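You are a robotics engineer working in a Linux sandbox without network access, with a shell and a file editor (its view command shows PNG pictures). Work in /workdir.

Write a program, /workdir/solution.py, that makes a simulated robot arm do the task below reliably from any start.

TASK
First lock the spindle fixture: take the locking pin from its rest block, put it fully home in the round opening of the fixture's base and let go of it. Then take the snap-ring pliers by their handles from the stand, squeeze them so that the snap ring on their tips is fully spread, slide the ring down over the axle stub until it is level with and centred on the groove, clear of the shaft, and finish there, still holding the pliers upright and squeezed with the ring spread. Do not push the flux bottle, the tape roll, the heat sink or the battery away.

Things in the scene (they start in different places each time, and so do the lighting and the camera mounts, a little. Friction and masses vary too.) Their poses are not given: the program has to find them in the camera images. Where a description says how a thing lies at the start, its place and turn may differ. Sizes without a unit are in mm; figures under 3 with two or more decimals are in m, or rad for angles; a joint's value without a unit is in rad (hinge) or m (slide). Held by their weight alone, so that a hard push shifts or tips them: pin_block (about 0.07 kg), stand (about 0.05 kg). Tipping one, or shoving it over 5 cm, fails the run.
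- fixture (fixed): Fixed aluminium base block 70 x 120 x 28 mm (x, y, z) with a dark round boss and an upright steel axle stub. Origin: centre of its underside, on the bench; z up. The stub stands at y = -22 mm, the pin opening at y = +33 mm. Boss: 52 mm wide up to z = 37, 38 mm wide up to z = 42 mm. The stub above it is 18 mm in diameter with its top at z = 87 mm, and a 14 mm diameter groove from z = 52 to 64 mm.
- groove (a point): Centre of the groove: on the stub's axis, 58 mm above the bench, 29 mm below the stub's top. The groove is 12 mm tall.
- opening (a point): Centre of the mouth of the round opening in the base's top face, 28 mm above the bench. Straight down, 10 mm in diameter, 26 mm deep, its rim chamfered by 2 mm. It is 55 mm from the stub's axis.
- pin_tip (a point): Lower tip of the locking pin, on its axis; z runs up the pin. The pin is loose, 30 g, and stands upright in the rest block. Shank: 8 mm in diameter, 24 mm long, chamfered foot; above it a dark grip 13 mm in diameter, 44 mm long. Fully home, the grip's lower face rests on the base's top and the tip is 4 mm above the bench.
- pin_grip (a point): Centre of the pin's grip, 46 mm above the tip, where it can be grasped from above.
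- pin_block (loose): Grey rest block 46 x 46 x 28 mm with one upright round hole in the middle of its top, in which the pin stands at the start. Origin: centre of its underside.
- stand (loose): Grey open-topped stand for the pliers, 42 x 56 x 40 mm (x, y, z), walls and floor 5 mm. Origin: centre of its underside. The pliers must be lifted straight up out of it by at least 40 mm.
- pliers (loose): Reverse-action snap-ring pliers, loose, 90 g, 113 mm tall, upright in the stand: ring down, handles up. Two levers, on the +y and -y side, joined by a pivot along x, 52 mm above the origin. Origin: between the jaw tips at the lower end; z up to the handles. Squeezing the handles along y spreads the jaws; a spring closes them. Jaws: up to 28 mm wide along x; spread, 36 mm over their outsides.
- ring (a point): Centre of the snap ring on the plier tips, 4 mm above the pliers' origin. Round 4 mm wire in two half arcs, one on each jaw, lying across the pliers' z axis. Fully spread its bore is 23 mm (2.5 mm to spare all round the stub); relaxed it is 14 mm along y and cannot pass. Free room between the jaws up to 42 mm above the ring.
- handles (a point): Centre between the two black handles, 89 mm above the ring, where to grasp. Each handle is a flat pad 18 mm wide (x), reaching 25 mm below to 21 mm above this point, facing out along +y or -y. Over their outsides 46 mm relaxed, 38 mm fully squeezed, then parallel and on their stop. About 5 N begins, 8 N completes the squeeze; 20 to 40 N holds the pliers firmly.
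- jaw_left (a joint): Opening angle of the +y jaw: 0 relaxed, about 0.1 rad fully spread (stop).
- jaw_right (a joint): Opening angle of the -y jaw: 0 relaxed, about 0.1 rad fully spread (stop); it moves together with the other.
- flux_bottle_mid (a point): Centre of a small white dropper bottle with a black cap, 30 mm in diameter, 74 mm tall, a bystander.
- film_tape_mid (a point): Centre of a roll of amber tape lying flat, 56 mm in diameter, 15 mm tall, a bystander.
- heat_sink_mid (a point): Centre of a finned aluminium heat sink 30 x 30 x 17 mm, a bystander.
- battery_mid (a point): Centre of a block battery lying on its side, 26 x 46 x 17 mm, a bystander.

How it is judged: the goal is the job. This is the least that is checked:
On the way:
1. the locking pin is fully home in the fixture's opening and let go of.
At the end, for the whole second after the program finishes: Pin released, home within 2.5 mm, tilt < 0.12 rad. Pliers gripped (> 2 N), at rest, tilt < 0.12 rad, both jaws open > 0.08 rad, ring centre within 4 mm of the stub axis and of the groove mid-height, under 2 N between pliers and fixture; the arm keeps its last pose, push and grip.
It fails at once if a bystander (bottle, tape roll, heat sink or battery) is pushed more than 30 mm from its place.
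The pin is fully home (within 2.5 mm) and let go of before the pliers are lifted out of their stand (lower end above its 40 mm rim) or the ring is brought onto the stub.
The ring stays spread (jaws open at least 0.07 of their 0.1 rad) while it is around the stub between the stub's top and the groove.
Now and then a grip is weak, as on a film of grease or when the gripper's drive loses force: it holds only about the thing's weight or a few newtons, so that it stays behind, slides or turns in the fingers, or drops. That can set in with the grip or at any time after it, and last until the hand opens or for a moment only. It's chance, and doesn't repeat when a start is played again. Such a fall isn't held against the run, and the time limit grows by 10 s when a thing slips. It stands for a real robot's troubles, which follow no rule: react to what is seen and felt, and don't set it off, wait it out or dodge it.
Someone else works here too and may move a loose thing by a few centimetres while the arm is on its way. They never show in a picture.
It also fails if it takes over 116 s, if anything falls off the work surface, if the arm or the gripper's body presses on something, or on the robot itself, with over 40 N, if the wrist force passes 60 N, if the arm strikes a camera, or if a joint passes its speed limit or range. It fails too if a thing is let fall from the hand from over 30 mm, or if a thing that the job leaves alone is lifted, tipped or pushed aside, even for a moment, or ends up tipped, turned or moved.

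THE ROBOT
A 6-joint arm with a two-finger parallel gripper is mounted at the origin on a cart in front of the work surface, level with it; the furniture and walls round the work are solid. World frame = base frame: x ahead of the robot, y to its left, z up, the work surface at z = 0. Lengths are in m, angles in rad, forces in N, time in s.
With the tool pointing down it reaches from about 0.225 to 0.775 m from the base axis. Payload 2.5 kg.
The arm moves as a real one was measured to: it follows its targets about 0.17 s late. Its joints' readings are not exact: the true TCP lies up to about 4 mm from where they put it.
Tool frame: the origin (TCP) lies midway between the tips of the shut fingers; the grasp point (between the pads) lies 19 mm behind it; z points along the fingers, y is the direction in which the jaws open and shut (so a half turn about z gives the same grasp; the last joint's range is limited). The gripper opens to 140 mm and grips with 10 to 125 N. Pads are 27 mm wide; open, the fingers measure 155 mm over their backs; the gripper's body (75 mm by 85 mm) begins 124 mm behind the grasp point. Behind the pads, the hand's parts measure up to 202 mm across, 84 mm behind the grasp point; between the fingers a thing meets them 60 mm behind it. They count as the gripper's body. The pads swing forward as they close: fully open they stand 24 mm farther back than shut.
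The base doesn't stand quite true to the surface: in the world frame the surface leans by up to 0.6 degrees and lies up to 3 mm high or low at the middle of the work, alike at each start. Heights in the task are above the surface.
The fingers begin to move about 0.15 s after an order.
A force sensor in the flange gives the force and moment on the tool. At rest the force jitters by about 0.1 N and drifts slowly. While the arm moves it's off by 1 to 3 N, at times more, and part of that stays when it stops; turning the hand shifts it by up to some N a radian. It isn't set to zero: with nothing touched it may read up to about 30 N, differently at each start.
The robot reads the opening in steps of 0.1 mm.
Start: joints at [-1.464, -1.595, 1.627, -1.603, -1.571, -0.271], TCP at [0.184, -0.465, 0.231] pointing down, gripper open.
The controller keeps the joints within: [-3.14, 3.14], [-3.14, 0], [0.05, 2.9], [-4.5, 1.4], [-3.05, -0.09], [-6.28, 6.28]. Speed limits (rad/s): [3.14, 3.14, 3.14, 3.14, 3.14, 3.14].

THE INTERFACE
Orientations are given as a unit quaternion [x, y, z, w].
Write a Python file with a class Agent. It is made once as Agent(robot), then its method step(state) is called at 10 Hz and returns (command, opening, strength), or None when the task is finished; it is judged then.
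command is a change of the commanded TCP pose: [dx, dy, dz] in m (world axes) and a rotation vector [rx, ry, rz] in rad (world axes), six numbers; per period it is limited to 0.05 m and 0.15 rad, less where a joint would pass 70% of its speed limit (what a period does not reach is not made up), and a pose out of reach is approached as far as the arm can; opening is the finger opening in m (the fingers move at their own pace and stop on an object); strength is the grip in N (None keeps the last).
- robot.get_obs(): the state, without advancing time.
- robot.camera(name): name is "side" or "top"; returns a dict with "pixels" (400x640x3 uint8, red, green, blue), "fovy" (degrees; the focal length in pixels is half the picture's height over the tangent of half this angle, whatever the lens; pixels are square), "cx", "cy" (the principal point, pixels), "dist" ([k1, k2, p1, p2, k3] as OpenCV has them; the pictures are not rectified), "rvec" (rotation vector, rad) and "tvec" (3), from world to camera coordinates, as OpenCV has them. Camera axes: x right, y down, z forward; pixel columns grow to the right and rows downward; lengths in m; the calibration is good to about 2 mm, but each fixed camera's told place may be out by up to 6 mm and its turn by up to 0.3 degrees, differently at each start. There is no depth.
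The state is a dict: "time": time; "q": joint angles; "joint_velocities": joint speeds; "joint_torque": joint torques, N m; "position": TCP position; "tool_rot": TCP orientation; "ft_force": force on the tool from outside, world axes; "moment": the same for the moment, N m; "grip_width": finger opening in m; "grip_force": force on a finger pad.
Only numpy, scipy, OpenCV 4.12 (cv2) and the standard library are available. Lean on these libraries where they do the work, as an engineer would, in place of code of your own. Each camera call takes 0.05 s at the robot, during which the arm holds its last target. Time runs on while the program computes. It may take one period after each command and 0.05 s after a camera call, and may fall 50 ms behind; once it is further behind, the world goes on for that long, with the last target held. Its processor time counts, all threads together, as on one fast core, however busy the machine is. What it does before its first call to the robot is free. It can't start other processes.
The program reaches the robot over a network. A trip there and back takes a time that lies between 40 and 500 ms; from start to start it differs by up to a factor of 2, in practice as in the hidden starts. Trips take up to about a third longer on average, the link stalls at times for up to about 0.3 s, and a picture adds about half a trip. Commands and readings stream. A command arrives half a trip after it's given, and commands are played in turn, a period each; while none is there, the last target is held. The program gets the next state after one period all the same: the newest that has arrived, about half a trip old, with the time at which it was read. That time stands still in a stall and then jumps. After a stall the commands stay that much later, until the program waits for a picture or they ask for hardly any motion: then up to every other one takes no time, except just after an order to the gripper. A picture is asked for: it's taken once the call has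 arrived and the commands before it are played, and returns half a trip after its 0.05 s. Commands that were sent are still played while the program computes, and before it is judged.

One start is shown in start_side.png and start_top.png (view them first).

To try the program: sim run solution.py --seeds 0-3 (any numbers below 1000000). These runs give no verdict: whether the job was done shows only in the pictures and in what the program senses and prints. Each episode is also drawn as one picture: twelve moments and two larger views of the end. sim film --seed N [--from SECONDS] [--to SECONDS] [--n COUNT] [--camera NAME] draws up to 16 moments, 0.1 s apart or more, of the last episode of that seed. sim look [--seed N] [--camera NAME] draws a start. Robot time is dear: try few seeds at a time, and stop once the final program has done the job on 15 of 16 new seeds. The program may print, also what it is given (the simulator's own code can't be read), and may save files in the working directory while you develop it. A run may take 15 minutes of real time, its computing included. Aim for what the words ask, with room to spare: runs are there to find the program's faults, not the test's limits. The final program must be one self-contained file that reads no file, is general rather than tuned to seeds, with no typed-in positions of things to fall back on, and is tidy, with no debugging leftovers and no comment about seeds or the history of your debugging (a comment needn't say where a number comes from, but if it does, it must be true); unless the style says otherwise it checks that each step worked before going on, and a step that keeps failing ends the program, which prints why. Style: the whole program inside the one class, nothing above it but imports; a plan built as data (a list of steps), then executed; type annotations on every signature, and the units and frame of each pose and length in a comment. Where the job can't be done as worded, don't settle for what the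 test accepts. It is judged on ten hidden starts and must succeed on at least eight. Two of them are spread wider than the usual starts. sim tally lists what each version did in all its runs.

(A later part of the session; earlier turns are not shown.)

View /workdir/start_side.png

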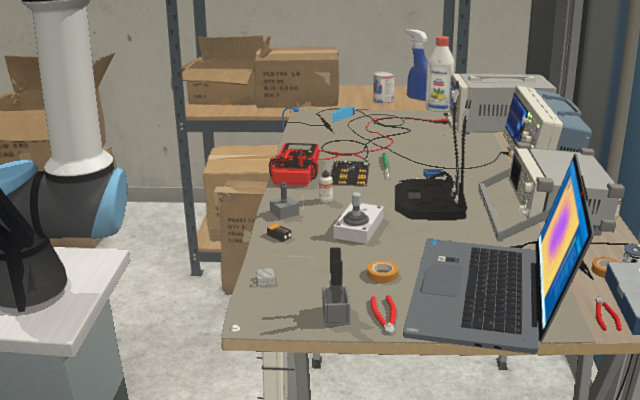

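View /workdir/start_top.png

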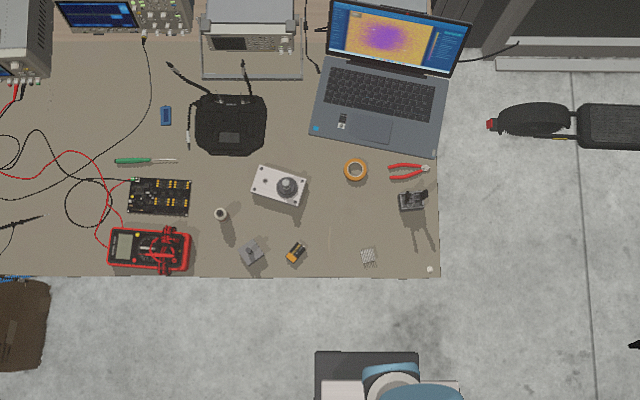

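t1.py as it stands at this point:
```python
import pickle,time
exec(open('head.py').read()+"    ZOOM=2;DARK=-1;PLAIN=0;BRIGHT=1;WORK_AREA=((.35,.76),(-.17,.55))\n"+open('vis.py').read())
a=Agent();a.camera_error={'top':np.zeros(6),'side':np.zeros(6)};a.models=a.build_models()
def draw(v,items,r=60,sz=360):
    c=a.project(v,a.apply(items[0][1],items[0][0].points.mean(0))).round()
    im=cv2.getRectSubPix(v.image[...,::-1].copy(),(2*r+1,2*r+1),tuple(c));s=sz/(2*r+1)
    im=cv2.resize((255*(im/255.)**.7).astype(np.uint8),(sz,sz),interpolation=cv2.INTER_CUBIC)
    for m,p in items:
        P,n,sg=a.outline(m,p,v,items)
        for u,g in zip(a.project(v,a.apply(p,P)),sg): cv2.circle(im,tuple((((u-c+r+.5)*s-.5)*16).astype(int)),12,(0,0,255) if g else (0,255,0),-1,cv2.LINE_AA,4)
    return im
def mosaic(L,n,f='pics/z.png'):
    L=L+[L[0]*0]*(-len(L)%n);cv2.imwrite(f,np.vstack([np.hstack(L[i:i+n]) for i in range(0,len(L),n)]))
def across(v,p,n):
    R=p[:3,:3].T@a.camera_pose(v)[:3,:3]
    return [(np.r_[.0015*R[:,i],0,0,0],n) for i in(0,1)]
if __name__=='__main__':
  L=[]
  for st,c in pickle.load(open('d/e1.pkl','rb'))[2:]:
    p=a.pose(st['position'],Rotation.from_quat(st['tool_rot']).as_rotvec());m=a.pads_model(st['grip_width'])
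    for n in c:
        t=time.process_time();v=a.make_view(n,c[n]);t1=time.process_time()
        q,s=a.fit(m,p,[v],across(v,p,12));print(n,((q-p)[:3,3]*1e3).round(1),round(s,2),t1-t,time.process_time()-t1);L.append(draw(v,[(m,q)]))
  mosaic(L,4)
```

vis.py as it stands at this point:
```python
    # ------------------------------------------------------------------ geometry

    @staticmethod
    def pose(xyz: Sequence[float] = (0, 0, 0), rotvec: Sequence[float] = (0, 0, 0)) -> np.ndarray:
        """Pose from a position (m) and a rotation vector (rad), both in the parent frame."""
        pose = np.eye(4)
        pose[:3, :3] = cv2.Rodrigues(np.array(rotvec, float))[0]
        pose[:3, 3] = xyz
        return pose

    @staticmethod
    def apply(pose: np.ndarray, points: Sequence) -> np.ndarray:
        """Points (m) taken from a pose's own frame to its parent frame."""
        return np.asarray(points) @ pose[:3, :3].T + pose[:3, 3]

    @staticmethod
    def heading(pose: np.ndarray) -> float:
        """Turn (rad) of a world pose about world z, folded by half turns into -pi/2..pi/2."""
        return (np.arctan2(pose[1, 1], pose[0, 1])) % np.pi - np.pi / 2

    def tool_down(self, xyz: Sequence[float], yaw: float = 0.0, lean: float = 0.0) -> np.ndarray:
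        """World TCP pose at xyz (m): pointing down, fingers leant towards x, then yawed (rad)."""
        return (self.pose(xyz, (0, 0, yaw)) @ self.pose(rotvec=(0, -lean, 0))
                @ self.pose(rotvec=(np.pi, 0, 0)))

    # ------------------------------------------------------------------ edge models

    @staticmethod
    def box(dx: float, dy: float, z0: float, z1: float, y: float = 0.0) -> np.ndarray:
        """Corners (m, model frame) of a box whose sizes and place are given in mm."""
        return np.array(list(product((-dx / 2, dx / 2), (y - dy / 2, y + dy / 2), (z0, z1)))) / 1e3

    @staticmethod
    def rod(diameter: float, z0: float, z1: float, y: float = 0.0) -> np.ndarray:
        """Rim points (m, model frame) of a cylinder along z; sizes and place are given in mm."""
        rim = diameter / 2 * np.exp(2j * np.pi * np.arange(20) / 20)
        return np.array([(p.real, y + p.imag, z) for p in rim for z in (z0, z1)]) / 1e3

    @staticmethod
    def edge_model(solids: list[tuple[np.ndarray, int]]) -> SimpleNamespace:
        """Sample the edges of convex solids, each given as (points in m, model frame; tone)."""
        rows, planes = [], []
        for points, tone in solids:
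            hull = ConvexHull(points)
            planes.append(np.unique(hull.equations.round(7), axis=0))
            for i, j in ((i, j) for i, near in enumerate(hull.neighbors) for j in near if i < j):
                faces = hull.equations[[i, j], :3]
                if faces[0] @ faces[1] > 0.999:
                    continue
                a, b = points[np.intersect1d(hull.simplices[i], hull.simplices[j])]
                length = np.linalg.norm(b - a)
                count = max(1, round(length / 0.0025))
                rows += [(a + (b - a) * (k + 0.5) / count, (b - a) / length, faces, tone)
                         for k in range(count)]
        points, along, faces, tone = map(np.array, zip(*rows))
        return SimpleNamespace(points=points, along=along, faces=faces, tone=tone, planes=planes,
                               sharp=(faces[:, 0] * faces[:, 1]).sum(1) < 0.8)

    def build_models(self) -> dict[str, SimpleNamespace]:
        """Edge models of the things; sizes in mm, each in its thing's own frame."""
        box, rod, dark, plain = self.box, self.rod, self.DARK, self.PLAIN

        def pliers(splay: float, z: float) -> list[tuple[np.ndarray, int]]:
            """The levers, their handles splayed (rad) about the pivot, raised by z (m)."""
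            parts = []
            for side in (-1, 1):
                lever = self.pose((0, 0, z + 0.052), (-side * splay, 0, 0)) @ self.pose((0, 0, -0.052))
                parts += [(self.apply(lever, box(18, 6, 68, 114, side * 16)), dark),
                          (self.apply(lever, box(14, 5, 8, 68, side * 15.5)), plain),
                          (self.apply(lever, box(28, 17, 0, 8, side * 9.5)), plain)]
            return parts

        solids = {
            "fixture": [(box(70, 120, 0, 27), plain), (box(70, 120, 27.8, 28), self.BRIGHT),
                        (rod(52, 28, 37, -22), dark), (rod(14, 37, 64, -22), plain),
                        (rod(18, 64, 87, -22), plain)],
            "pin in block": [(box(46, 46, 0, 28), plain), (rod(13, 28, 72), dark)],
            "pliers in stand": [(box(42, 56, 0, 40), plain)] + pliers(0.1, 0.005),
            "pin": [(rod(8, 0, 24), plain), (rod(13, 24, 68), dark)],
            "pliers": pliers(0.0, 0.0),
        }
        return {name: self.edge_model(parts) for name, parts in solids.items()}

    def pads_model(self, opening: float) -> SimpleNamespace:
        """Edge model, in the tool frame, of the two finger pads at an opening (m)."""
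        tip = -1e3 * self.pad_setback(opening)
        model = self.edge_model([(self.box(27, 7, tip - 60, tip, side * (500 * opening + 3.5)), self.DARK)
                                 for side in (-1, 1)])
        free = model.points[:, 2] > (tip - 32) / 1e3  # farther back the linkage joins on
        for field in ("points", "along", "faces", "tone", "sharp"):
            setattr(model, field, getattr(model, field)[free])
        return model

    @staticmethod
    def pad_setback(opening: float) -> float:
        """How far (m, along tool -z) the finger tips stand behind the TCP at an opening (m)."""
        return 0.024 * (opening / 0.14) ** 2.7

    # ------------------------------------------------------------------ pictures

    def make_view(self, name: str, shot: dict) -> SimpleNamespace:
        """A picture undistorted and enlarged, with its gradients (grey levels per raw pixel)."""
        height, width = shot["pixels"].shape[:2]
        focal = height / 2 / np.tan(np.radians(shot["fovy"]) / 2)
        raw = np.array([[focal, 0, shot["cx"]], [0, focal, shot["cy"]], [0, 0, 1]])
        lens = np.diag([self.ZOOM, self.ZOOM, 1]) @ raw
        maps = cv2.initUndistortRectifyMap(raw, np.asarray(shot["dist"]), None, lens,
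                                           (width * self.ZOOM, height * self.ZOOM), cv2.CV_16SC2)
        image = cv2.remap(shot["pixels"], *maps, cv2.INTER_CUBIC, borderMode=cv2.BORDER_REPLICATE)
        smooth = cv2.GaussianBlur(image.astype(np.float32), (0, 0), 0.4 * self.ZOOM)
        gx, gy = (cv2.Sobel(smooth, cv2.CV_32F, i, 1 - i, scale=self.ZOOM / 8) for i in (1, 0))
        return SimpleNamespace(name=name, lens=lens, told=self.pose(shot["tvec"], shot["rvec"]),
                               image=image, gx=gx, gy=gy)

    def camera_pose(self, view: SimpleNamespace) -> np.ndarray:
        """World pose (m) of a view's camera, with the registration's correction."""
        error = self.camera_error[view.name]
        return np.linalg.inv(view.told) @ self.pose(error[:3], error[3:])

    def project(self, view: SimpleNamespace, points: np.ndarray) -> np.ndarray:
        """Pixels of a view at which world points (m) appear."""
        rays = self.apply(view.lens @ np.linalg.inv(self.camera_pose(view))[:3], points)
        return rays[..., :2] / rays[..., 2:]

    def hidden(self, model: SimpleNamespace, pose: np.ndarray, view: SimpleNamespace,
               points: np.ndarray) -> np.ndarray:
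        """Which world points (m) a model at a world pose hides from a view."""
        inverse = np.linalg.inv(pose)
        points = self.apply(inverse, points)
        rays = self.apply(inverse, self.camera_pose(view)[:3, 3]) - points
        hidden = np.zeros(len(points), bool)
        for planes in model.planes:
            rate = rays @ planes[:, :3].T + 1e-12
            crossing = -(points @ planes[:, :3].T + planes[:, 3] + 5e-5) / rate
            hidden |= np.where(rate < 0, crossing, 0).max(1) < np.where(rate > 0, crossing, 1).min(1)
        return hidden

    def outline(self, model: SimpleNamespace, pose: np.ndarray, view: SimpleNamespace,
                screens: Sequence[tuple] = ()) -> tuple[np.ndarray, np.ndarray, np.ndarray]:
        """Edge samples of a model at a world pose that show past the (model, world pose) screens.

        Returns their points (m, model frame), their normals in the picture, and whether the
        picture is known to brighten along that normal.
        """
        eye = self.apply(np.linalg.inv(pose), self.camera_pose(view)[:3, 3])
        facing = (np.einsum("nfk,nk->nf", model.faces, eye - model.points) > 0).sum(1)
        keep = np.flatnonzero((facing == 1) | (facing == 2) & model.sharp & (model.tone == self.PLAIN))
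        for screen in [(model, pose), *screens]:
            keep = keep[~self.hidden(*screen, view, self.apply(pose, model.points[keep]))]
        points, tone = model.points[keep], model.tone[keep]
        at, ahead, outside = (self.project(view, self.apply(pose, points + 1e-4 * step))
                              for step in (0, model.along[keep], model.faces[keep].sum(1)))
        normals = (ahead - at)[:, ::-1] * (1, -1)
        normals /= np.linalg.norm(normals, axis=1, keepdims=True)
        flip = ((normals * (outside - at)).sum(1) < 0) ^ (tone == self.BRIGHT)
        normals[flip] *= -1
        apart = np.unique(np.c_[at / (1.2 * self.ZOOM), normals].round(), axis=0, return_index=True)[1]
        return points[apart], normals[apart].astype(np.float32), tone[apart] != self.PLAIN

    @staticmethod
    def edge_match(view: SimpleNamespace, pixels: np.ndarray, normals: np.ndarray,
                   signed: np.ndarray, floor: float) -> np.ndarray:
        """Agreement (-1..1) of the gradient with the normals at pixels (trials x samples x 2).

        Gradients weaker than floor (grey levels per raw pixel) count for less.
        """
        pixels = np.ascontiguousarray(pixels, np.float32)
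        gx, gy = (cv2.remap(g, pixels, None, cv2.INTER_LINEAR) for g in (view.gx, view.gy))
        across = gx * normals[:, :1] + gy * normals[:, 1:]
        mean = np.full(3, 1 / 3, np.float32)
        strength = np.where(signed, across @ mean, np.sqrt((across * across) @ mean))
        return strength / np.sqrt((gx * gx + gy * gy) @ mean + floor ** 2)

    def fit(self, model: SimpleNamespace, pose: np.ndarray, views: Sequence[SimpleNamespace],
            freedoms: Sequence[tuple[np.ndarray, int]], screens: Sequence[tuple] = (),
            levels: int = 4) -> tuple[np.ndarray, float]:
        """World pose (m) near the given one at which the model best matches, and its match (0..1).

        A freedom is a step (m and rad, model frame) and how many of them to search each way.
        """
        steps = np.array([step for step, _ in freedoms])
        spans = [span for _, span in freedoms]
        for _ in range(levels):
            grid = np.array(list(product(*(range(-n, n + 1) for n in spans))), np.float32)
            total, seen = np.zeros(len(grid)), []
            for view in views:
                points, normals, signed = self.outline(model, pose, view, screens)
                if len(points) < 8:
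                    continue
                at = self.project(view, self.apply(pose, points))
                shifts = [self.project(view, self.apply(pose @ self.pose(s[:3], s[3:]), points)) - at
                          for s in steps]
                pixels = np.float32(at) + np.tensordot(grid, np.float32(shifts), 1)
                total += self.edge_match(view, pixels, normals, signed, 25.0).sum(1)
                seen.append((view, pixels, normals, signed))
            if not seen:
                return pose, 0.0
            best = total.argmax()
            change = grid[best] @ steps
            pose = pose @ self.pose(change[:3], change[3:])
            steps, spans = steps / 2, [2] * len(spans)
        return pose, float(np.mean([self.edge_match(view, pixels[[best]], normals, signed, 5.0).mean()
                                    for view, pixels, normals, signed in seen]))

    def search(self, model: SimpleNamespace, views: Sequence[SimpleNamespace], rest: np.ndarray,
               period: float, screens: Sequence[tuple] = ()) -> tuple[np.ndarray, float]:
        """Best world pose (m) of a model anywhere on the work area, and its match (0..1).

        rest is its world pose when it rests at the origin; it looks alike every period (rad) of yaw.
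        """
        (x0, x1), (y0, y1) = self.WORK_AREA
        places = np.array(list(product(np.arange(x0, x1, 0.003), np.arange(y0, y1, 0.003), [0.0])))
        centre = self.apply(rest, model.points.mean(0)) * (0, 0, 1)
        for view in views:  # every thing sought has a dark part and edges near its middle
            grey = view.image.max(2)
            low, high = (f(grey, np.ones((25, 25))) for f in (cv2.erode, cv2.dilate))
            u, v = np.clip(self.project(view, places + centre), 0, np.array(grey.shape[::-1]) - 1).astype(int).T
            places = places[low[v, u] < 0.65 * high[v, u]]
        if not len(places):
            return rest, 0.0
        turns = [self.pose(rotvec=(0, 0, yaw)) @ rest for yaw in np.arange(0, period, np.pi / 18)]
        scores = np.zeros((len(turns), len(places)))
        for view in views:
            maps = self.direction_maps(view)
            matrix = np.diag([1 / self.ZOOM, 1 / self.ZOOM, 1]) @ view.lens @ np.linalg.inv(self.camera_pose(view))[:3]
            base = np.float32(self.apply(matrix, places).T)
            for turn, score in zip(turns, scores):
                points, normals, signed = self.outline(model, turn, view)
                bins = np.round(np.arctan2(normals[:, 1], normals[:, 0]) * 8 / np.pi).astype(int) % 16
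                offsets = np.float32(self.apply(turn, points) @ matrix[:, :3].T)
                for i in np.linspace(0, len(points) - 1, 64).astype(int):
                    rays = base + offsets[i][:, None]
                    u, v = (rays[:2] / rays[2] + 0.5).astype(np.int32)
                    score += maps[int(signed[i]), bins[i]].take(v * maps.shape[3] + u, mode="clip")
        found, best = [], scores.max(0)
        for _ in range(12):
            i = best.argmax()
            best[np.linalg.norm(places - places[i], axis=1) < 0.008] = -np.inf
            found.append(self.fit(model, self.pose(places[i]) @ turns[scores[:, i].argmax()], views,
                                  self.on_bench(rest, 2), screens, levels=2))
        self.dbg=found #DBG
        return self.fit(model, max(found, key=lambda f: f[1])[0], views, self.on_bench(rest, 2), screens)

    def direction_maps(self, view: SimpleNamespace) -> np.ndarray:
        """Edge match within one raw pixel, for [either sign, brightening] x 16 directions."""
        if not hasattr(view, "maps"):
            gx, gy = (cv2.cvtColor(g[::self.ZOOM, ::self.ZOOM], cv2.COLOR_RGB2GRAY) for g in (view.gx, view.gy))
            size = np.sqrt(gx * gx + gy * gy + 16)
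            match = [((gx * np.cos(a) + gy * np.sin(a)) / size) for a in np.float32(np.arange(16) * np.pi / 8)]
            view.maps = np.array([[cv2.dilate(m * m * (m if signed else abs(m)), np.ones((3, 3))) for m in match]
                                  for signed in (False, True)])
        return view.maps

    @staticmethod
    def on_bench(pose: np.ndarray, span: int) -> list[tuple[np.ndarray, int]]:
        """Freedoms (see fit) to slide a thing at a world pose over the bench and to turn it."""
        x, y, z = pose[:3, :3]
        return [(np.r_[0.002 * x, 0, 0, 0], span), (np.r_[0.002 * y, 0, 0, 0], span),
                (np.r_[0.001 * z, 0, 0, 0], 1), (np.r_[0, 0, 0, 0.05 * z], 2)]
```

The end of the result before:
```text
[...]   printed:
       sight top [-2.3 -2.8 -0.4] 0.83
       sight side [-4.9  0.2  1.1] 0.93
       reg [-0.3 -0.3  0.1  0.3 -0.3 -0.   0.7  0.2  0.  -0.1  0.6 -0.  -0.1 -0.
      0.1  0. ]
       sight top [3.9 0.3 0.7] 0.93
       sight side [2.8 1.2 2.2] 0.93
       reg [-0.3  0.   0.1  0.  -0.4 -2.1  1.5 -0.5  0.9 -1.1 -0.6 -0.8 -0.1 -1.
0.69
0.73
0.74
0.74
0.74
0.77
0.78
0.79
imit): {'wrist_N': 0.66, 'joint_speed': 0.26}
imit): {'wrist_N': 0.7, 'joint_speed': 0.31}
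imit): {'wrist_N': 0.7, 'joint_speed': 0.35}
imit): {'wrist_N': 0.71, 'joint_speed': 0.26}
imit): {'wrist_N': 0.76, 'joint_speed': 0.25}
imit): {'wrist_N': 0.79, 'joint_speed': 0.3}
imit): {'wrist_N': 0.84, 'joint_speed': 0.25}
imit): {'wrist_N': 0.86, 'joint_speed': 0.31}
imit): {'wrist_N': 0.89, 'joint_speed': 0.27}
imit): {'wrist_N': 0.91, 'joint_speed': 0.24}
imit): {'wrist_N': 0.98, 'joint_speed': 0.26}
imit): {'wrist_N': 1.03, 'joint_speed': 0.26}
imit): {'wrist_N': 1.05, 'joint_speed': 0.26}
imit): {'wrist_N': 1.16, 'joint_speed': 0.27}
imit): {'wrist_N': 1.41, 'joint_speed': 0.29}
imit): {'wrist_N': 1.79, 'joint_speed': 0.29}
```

```bash
cd /workdir; grep LOG o.txt | awk '{print $2}' > cal_logs.txt; cat > e2.py <<'E'

    def execute(self):
        self.target = self.tool()
        pads=self.pads_model(self.opening)
        T=lambda x,y,z=.17,tw=.7: self.tool_down((x,y,z),lean=.6)@self.pose(rotvec=(0,0,tw))
        U=lambda x,y,z=.17,yaw=-.7: self.tool_down((x,y,z),yaw)
        for e in "T(.46,-.08) U(.46,-.08) U(.46,-.08,yaw=.7) U(.62,-.08) T(.62,-.08) T(.62,.15) U(.62,.15) U(.62,.38) T(.62,.38) T(.47,.38) U(.47,.38) U(.47,.38,yaw=.7) U(.46,.15) T(.46,.15) U(.62,.3) U(.62,.15) U(.62,.15,.22) U(.62,.15) U(.46,-.08) T(.46,-.08)".split():
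            yield from self.move(eval(e),.3)
            yield from self.hold(5)
            print(e,self.state['q'].round(2))
            for n in ("side","top")[:1+(e[0]=='T')]:
                self.sight(pads, self.target, self.look(n), 14)
E
cat head.py top.py e2.py vis.py wrap.py > dev.py; sim run dev.py --seeds 1-3 > o.txt; csplit -s -z o.txt '/^seed.*ran/' '{*}'; paste <(cut -c1-62 xx00) <(cut -c1-50 xx01) <(cut -c1-50 xx02) | column -t -s$'\t'
```

```text
bash: column: command not found
```

```bash
cd /workdir; paste <(cut -c1-62 xx00) <(cut -c1-50 xx01) <(cut -c1-50 xx02) | awk -F'\t' '/sight/{printf "%-42s%-42s%s\n",$1,$2,$3;next}{print $1}'
```

```text
seed 1: ran (52.98 s, 0.42 s of it while the program computed)
  peaks (forces smoothed over 0.04 s; joint_speed as a share o
  printed:
    T(.46,-.08) [-0.9  -2.14  2.37 -2.18 -1.16 -0.08]
       sight side [ 1.9 -1.5 -3.2] 0.96          sight side [0.6 0.4 0.8] 0.95             sight side [ 2.6 -1.8 -4. ] 0.96
       sight top [-5.5  4.  -0.9] 0.77           sight top [ 2.9 -2.5  0.5] 0.9            sight top [-0.3 -8.2 -0. ] 0.64
    U(.46,-.08) [-0.48 -1.69  1.88 -1.8  -1.55  0.22]
       sight side [ 3.  -1.4 -3. ] 0.97          sight side [1.7 0.6 1.2] 0.96             sight side [ 3.5 -1.6 -3.6] 0.97
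    U(.46,-.08,yaw=.7) [-0.46 -1.66  1.85 -1.76 -1.57 -1.12]
       sight side [ 3.2 -1.3 -3.1] 0.96          sight side [1.5 0.6 1.2] 0.97             sight side [ 3.7 -1.6 -3.6] 0.97
    U(.62,-.08) [-0.35 -1.29  1.44 -1.72 -1.57  0.31]
       sight side [ 3.6 -1.9 -4.2] 0.95          sight side [2.2 0.6 1. ] 0.98             sight side [ 4.  -2.  -4.5] 0.97
    T(.62,-.08) [-0.49 -1.6   2.07 -2.54 -1.32  0.28]
       sight side [ 3.1 -1.8 -3.9] 0.91          sight side [0.9 0.6 1.2] 0.96             sight side [ 2.8 -2.1 -4.5] 0.97
       sight top [-4.4  4.  -0.7] 0.71           sight top [ 4.4 -2.8  0.8] 0.66           sight top [ 0.6 -8.1  0.1] 0.72
    T(.62,.15) [-0.   -1.57  2.08 -2.68 -1.57  0.7 ]
       sight side [ 4.7 -1.4 -3.4] 0.84          sight side [2.1 1.1 2.2] 0.86             sight side [ 4.7 -2.3 -5.1] 0.86
       sight top [-3.3  3.6 -0.5] 0.78           sight top [ 6.4 -2.4  1.1] 0.83           sight top [ 1.9 -7.7  0.3] 0.85
    U(.62,.15) [ 0.03 -1.3   1.47 -1.82 -1.57  0.73]
       sight side [ 5.9 -1.8 -4.3] 0.88          sight side [3.  0.7 1.3] 0.86             sight side [ 5.3 -2.4 -5.3] 0.9
    U(.62,.38) [ 0.34 -1.04  1.09 -1.61 -1.57  1.04]
       sight side [ 7.  -1.9 -4.6] 0.93          sight side [3.  1.4 2.7] 0.91             sight side [ 6.7 -3.  -6.6] 0.91
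    T(.62,.38) [ 0.48 -1.29  1.71 -2.49 -1.82  1.12]
       sight side [ 5.9 -1.2 -3.1] 0.92          sight side [2.4 1.6 3.2] 0.93             sight side [ 5.7 -2.5 -5.4] 0.95
       sight top [-2.9  5.1 -0.5] 0.75           sight top [6.7 0.2 1.1] 0.85              sight top [ 1.4 -5.8  0.2] 0.85
    T(.47,.38) [ 0.63 -1.51  1.99 -2.56 -1.91  1.24]
       sight side [ 6.6 -1.2 -3.1] 0.95          sight side [2.4 1.5 3. ] 0.95             sight side [ 6.6 -2.4 -5.4] 0.94
       sight top [-1.6  5.1 -0.3] 0.88           sight top [7.2 0.3 1.2] 0.94              sight top [ 2.2 -5.7  0.4] 0.9
    U(.47,.38) [ 0.47 -1.35  1.52 -1.77 -1.59  1.16]
       sight side [ 7.2 -1.2 -3.3] 0.97          sight side [3.2 1.2 2.3] 0.97             sight side [ 7.6 -2.7 -6.1] 0.96
    U(.47,.38,yaw=.7) [ 0.46 -1.33  1.49 -1.73 -1.57 -0.21]
       sight side [ 7.  -1.3 -3.4] 0.97          sight side [3.2 1.3 2.5] 0.96             sight side [ 7.2 -2.6 -5.9] 0.95
    U(.46,.15) [ 0.05 -1.61  1.8  -1.76 -1.57  0.71]
       sight side [ 5.7 -1.4 -3.4] 0.74          sight side [2.8 0.9 1.7] 0.74             sight side [ 3.7 10.4 21.4] 0.65
    T(.46,.15) [ 0.05 -1.94  2.31 -2.45 -1.6   0.75]
       sight side [ 3.8 -1.  -2.4] 0.75          sight side [1.3 1.1 2.4] 0.77             sight side [-9.5  5.5 11.9] 0.7
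       sight top [-2.9  4.2 -0.5] 0.85           sight top [ 5.7 -1.3  1. ] 0.89           sight top [ 1.8 -6.8  0.3] 0.87
    U(.62,.3) [ 0.25 -1.18  1.29 -1.72 -1.58  0.95]
       sight side [ 6.4 -1.9 -4.4] 0.89          sight side [2.6 1.2 2.3] 0.92             sight side [ 6.3 -2.8 -6.1] 0.9
    U(.62,.15) [ 0.09 -1.22  1.34 -1.69 -1.57  0.79]
       sight side [ 5.9 -1.8 -4.3] 0.88          sight side [3.  0.7 1.3] 0.86             sight side [ 5.3 -2.4 -5.3] 0.9
    U(.62,.15,.22) [ 0.03 -1.25  1.31 -1.63 -1.57  0.73]
       sight side [ 5.1 -1.4 -3.4] 0.9           sight side [2.4 0.9 1.7] 0.91             sight side [ 5.3 -2.5 -5.4] 0.91
    U(.62,.15) [ 0.03 -1.25  1.35 -1.67 -1.57  0.73]
       sight side [ 5.9 -1.8 -4.3] 0.88          sight side [3.  0.7 1.3] 0.86             sight side [ 5.3 -2.4 -5.3] 0.9
    U(.46,-.08) [-0.42 -1.64  1.83 -1.76 -1.57  0.28]
       sight side [ 3.  -1.4 -3. ] 0.97          sight side [1.7 0.6 1.2] 0.96             sight side [ 3.7 -1.6 -3.5] 0.97
    T(.46,-.08) [-0.73 -2.06  2.34 -2.25 -1.24  0.04]
       sight side [ 1.9 -1.4 -3. ] 0.96          sight side [0.6 0.4 0.8] 0.95             sight side [ 2.6 -1.8 -3.8] 0.96
       sight top [-5.3  4.  -0.9] 0.82           sight top [ 2.9 -2.5  0.5] 0.86           sight top [-0.7 -8.4 -0.1] 0.72
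    LOG d/r_1799216100706907560.pkl t 49.825
```

```bash
cd /workdir; python3 - <<'E'
s=open('vis.py').read()
s=s.replace("return np.linalg.inv(view.told) @ self.pose(error[:3], error[3:])","return self.arm_warp @ np.linalg.inv(view.told) @ self.pose(error[:3], error[3:])")
s+='''
    def across(self, view: SimpleNamespace, pose: np.ndarray, span: int) -> list[tuple[np.ndarray, int]]:
        """Freedoms (see fit) to shift a thing at a world pose across a camera's line of sight."""
        axes = pose[:3, :3].T @ self.camera_pose(view)[:3, :2]
        return [(np.r_[0.0015 * axis, 0, 0, 0], span) for axis in axes.T]

    def clutter(self, points: np.ndarray, views: Sequence[SimpleNamespace]) -> float:
        """How dark and busy the pictures are behind world points (m); 0 is plain and light."""
        cost = 0.0
        for view in views:
            pixels = self.project(view, points).astype(int)
            (u0, v0), (u1, v1) = np.maximum(pixels.min(0) - 10, 0), pixels.max(0) + 10
            grey = view.image[v0:v1:2, u0:u1:2].mean(2)
            cost += np.mean(grey < 0.7 * view.median) + grey.std() / 255
        return cost

    # ------------------------------------------------------------------ registration

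    def sight(self, name: str, model: SimpleNamespace, pose: np.ndarray, view: SimpleNamespace,
              span: int, screens: Sequence[tuple] = ()) -> bool:
        """Note for the registration where a model expected at a world pose shows, if it does."""
        seen, match = self.fit(model, pose, [view], self.across(view, pose, span), screens)
        centre = model.points.mean(0)
        print("     sight", name, view.name, (1e3 * (seen - pose)[:3, 3]).round(1), round(match, 2)) #DBG
        if match > 0.62:
            self.sightings.append((name, view, self.apply(pose, centre),
                                   self.project(view, self.apply(seen, centre))))
        return match > 0.62

    def register(self) -> None:
        """Adjust both cameras until the sightings agree with the arm's own world coordinates."""
        slack = {"leaning hand": 0.001, "fixture": 0.01}  # m, world: how far these may really lie off
        spread = np.r_[np.tile([0.004] * 3 + [0.003] * 3, 2), [0.005] * 6, np.repeat(list(slack.values()), 3)]

        def residuals(scaled: np.ndarray) -> np.ndarray:
            """Adopt a trial solution and return its misfits, in standard deviations."""
            top, side, warp, shifts = np.split(scaled * spread, (6, 12, 18))
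            self.camera_error = {"top": top, "side": side}
            self.arm_warp = np.eye(4)
            self.arm_warp[:3, :2] += warp.reshape(3, 2)
            shift = dict(zip(slack, shifts.reshape(-1, 3)))
            return np.concatenate([scaled] + [
                (self.project(view, point + shift.get(name, 0)) - pixel) / (0.25 * self.ZOOM)
                for name, view, point, pixel in self.sightings])

        print("     reg", residuals(least_squares(residuals, np.zeros(len(spread)), loss="soft_l1", f_scale=2, ftol=1e-3).x)[24:].round(1).tolist()) #DBG
        residuals(least_squares(residuals, np.zeros(len(spread)), loss="soft_l1", f_scale=2, ftol=1e-3).x)
'''
s=s.replace("image=image, gx=gx, gy=gy)","image=image, median=np.median(image[::16, ::16]), gx=gx, gy=gy)")
open('vis.py','w').write(s)
E
cat > t2.py <<'E'
from t1 import *
import io,contextlib
cv2.setNumThreads(1)
L={}
for i,f in enumerate(open('cal_logs.txt').read().split()):
    log,shots,_=pickle.load(open(f,'rb'))
    a.camera_error={'top':np.zeros(6),'side':np.zeros(6)};a.arm_warp=np.eye(4);a.sightings=[]
    V=[a.make_view(n,c) for n,c,_ in shots]
    with contextlib.redirect_stdout(io.StringIO()):
      for v,(n,c,st) in list(zip(V,shots))[2:]:
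        a.sight('leaning hand',a.pads_model(.05),a.pose(st['position'],Rotation.from_quat(st['tool_rot']).as_rotvec()),v,12)
      t=time.process_time();a.register()
    print(i,'reg',round(time.process_time()-t,2))
    for n,per in(('fixture',2*np.pi),('pin in block',np.pi/2),('pliers in stand',np.pi)):
        t=time.process_time();p,s=a.search(a.models[n],V[:2],np.eye(4),per)
        print('  ',n,(p[:3,3]*1e3).round(1),round(np.degrees(a.heading(p))),round(s,2),'2nd',round(max([q[1] for q in a.dbg if np.linalg.norm((q[0]-p)[:3,3])>.008]+[0]),2),round(time.process_time()-t,2))
        L.setdefault(n,[]).extend(draw(v,[(a.models[n],p)],{'fix':70,'pin':40,'pli':70 if v.name=='side' else 40}[n[:3]],300) for v in V[:2])
for n in L: mosaic(L[n][:24],6,'pics/%s.png'%n[:3])
E
OMP_NUM_THREADS=1 python3 t2.py
```

View /workdir/pics/pli.png

```text
0 reg 0.05
   fixture [625.2  79.5   1.4] -27 0.93 2nd 0.42 1.57
   pin in block [593.8 509.8  -2.3] -3 0.53 2nd 0.54 0.47
   pliers in stand [437.  -50.7   1.5] -51 0.81 2nd 0.49 0.86
1 reg 0.06
   fixture [469.9 261.7  -0.8] 26 0.93 2nd 0.48 1.49
   pin in block [451.3 521.2  -4.8] -3 0.61 2nd 0.57 0.46
   pliers in stand [574.5   2.4  -0.6] 21 0.84 2nd 0.5 0.87
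2 reg 0.05
   fixture [ 4.956e+02  2.574e+02 -1.000e-01] -23 0.86 2nd 0.44 1.59
   pin in block [432.  380.3  -1. ] 56 0.78 2nd 0.61 0.5
   pliers in stand [ 5.137e+02  7.300e+01 -5.000e-01] 5 0.79 2nd 0.57 0.87
3 reg 0.06
   fixture [503.2  53.8   1.6] 5 0.8 2nd 0.45 1.54
   pin in block [ 4.94e+02 -6.28e+01  4.00e-01] 6 0.57 2nd 0.54 0.49
   pliers in stand [493.9 -65.    1. ] 2 0.84 2nd 0.51 0.86
4 reg 0.06
   fixture [536.9 233.   -1.2] -24 0.92 2nd 0.6 1.52
   pin in block [462.9 339.7  -1.8] 66 0.85 2nd 0.59 0.49
   pliers in stand [633.   53.   -1.1] 4 0.84 2nd 0.51 0.86
5 reg 0.05
   fixture [472.2 261.7  -0.8] -12 0.93 2nd 0.61 1.56
   pin in block [547.3 -40.7   0. ] 66 0.89 2nd 0.63 0.49
   pliers in stand [560.8 368.7  -2.6] -3 0.81 2nd 0.58 0.86
6 reg 0.05
   fixture [ 4.420e+02  2.319e+02 -2.000e-01] -7 0.93 2nd 0.65 1.47
   pin in block [4.843e+02 6.760e+01 2.000e-01] 81 0.88 2nd 0.57 0.47
   pliers in stand [598.  266.8   0.8] 15 0.8 2nd 0.49 0.83
7 reg 0.04
   fixture [5.413e+02 1.234e+02 4.000e-01] -15 0.93 2nd 0.55 1.52
   pin in block [600.9 333.6  -1.4] 17 0.82 2nd 0.57 0.47
   pliers in stand [612.6   8.1   0. ] -5 0.84 2nd 0.51 0.83
8 reg 0.06
   fixture [470.6  86.4   1.4] 17 0.9 2nd 0.45 1.5
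   pin in block [ 5.515e+02 -2.820e+01 -2.000e-01] 4 0.89 2nd 0.6 0.49
   pliers in stand [482.4 356.9  -3.5] -31 0.78 2nd 0.64 0.89
9 reg 0.05
   fixture [6.051e+02 1.650e+02 6.000e-01] 16 0.9 2nd 0.45 1.59
   pin in block [6.369e+02 5.140e+01 5.000e-01] 22 0.9 2nd 0.54 0.49
   pliers in stand [504.1 262.6  -0.8] -60 0.84 2nd 0.49 0.88
10 reg 0.05
   fixture [5.542e+02 1.709e+02 2.000e-01] -20 0.93 2nd 0.58 1.41
   pin in block [471.8 375.3   0.5] 22 0.8 2nd 0.6 0.43
   pliers in stand [451.6   6.1   1. ] 20 0.78 2nd 0.47 0.76
11 reg 0.05
   fixture [472.8 141.8   0.8] -27 0.91 2nd 0.55 1.46
   pin in block [5.811e+02 3.610e+01 4.000e-01] 67 0.84 2nd 0.56 0.47
   pliers in stand [478.1 329.9  -1.2] -17 0.73 2nd 0.46 0.8
12 reg 0.05
   fixture [ 5.934e+02  2.481e+02 -2.000e-01] -18 0.88 2nd 0.47 1.46
   pin in block [570.3 394.5  -1.6] 70 0.8 2nd 0.61 0.46
   pliers in stand [6.087e+02 5.320e+01 1.000e-01] 13 0.82 2nd 0.51 0.79
13 reg 0.06
   fixture [588.5 285.8  -1.4] -14 0.93 2nd 0.59 1.42
   pin in block [545.2 450.3  -1.4] 76 0.81 2nd 0.62 0.47
   pliers in stand [ 5.67e+02 -3.97e+01 -4.00e-01] 4 0.83 2nd 0.57 0.84
14 reg 0.06
   fixture [532.4 140.3  -0.8] 21 0.9 2nd 0.48 1.51
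   pin in block [ 5.728e+02  1.240e+01 -1.000e-01] 40 0.86 2nd 0.59 0.46
   pliers in stand [ 5.813e+02  3.004e+02 -5.000e-01] -21 0.78 2nd 0.49 0.82
15 reg 0.06
   fixture [450.1 248.4   0.6] -26 0.92 2nd 0.61 1.51
   pin in block [546.2  18.6   2.1] 74 0.92 2nd 0.58 0.47
   pliers in stand [518.6 387.2  -1.5] 38 0.81 2nd 0.5 0.84
```

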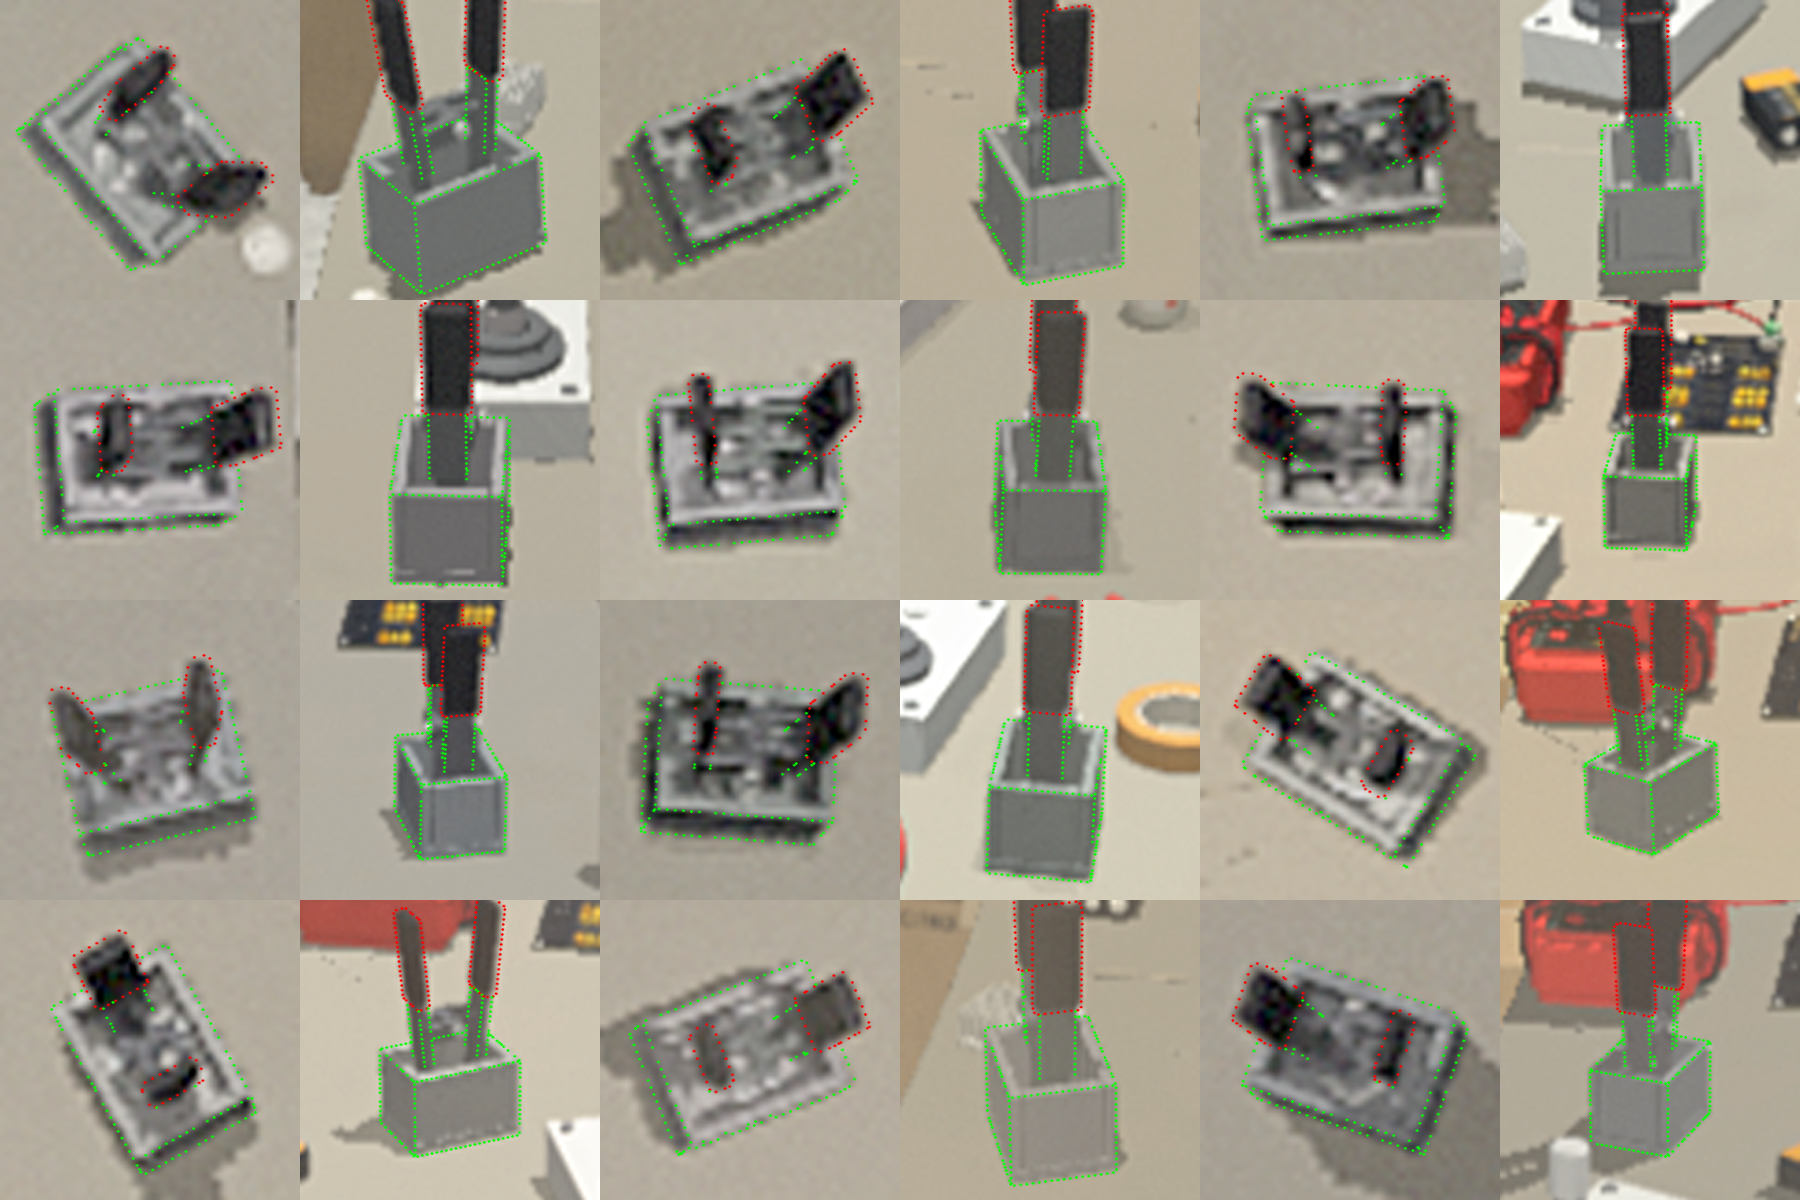

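```bash
cd /workdir; python3 - <<'E'
s=open('vis.py').read()
i=s.index('        if not hasattr(view, "maps")');j=s.index('        return view.maps')
s=s[:i]+'''        if not hasattr(view, "maps"):
            gx, gy = (g[::self.ZOOM, ::self.ZOOM] for g in (view.gx, view.gy))
            channel = (gx * gx + gy * gy).argmax(2)[..., None]
            gx, gy = (np.take_along_axis(g, channel, 2)[..., 0] for g in (gx, gy))
            size = np.sqrt(gx * gx + gy * gy + 25)
            cosines = [(gx * np.cos(a) + gy * np.sin(a)) / size for a in np.float32(np.arange(16) * np.pi / 8)]
            signed = np.array([cv2.dilate(np.maximum(c, 0) ** 4, np.ones((3, 3))) for c in cosines])
            maps = np.array([np.maximum(signed, np.roll(signed, 8, 0)), signed])
            view.maps = maps - 0.7 * maps.mean(1, keepdims=True)  # clutter matches every direction
'''+s[j:]
s=s.replace("low[v, u] < 0.65 * high","low[v, u] < 0.75 * high").replace("for _ in range(12):","for _ in range(8):").replace("0.003), np.arange(y0, y1, 0.003)","0.0035), np.arange(y0, y1, 0.0035)")
open('vis.py','w').write(s)
E
sed -i '1a np.set_printoptions(suppress=True)' t2.py; OMP_NUM_THREADS=1 python3 t2.py | paste - - - -
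```

View /workdir/pics/pin.png

```text
0 reg 0.05	   fixture [625.2  79.6   1.2] -27 0.93 2nd 0.6 1.56	   pin in block [521.  289.1  -1. ] 19 0.86 2nd 0.59 0.42	   pliers in stand [437.  -50.8   1.6] -51 0.81 2nd 0.51 0.74
1 reg 0.06	   fixture [470.  261.9  -1. ] 26 0.93 2nd 0.61 1.39	   pin in block [494.5 404.6  -1.4] 73 0.77 2nd 0.59 0.41	   pliers in stand [574.5   2.5  -0.6] 21 0.84 2nd 0.49 0.72
2 reg 0.05	   fixture [495.5 257.3  -0.1] -23 0.86 2nd 0.57 1.45	   pin in block [431.9 380.5  -1. ] 56 0.78 2nd 0.6 0.4	   pliers in stand [513.7  72.9  -0.5] 5 0.8 2nd 0.56 0.73
3 reg 0.06	   fixture [502.   53.6   1.4] 5 0.81 2nd 0.55 1.48	   pin in block [489.6 409.   -1.4] 5 0.81 2nd 0.59 0.41	   pliers in stand [493.9 -65.    0.8] 3 0.84 2nd 0.67 0.69
4 reg 0.07	   fixture [536.8 233.1  -1.2] -24 0.92 2nd 0.62 1.38	   pin in block [463.1 339.7  -1.6] 66 0.85 2nd 0.58 0.4	   pliers in stand [633.2  53.   -1.1] 4 0.85 2nd 0.5 0.7
5 reg 0.05	   fixture [472.1 261.6  -0.6] -12 0.93 2nd 0.61 1.38	   pin in block [547.4 -42.3   1. ] 65 0.89 2nd 0.64 0.4	   pliers in stand [560.7 368.7  -2.6] -3 0.81 2nd 0.5 0.69
6 reg 0.05	   fixture [442.  232.   -0.2] -7 0.93 2nd 0.65 1.35	   pin in block [484.2  67.7   0.4] 81 0.88 2nd 0.59 0.37	   pliers in stand [597.8 266.8   0.8] 15 0.8 2nd 0.51 0.7
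7 reg 0.04	   fixture [541.4 123.3   0.5] -15 0.93 2nd 0.61 1.41	   pin in block [600.8 333.5  -1.4] 17 0.82 2nd 0.61 0.4	   pliers in stand [612.7   8.    0.1] -5 0.83 2nd 0.54 0.72
8 reg 0.05	   fixture [470.6  86.1   1.5] 17 0.9 2nd 0.6 1.34	   pin in block [551.5 -28.   -0.4] 4 0.89 2nd 0.61 0.39	   pliers in stand [482.8 356.6  -3.5] -32 0.78 2nd 0.47 0.67
9 reg 0.05	   fixture [604.9 164.9   0.8] 16 0.9 2nd 0.59 1.38	   pin in block [636.8  51.5   0.5] 22 0.9 2nd 0.57 0.39	   pliers in stand [504.  262.5  -0.6] -60 0.84 2nd 0.61 0.69
10 reg 0.05	   fixture [554.3 170.8   0.2] -20 0.93 2nd 0.63 1.35	   pin in block [471.7 375.3   0.5] 22 0.8 2nd 0.6 0.39	   pliers in stand [451.7   6.    1. ] 20 0.78 2nd 0.48 0.67
11 reg 0.05	   fixture [473.  141.8   0.8] -27 0.91 2nd 0.62 1.44	   pin in block [581.1  36.2   0.2] 67 0.84 2nd 0.59 0.39	   pliers in stand [478.2 330.1  -1.4] -17 0.73 2nd 0.48 0.71
12 reg 0.05	   fixture [593.3 248.2  -0.2] -18 0.88 2nd 0.52 1.4	   pin in block [570.1 394.3  -1.4] 69 0.8 2nd 0.61 0.4	   pliers in stand [608.7  53.2   0.1] 13 0.83 2nd 0.6 0.71
13 reg 0.07	   fixture [588.7 285.6  -1.2] -14 0.93 2nd 0.59 1.38	   pin in block [545.4 450.2  -1.4] 76 0.81 2nd 0.63 0.39	   pliers in stand [567.2 -39.7  -0.4] 4 0.83 2nd 0.53 0.71
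14 reg 0.06	   fixture [532.3 140.2  -0.5] 21 0.91 2nd 0.6 1.44	   pin in block [573.   12.4  -0.2] 40 0.86 2nd 0.6 0.41	   pliers in stand [581.3 300.5  -0.5] -21 0.78 2nd 0.49 0.7
15 reg 0.06	   fixture [450.3 248.4   0.6] -26 0.92 2nd 0.6 1.39	   pin in block [546.2  18.7   2. ] 74 0.92 2nd 0.6 0.4	   pliers in stand [518.6 387.3  -1.5] 38 0.8 2nd 0.49 0.72
```

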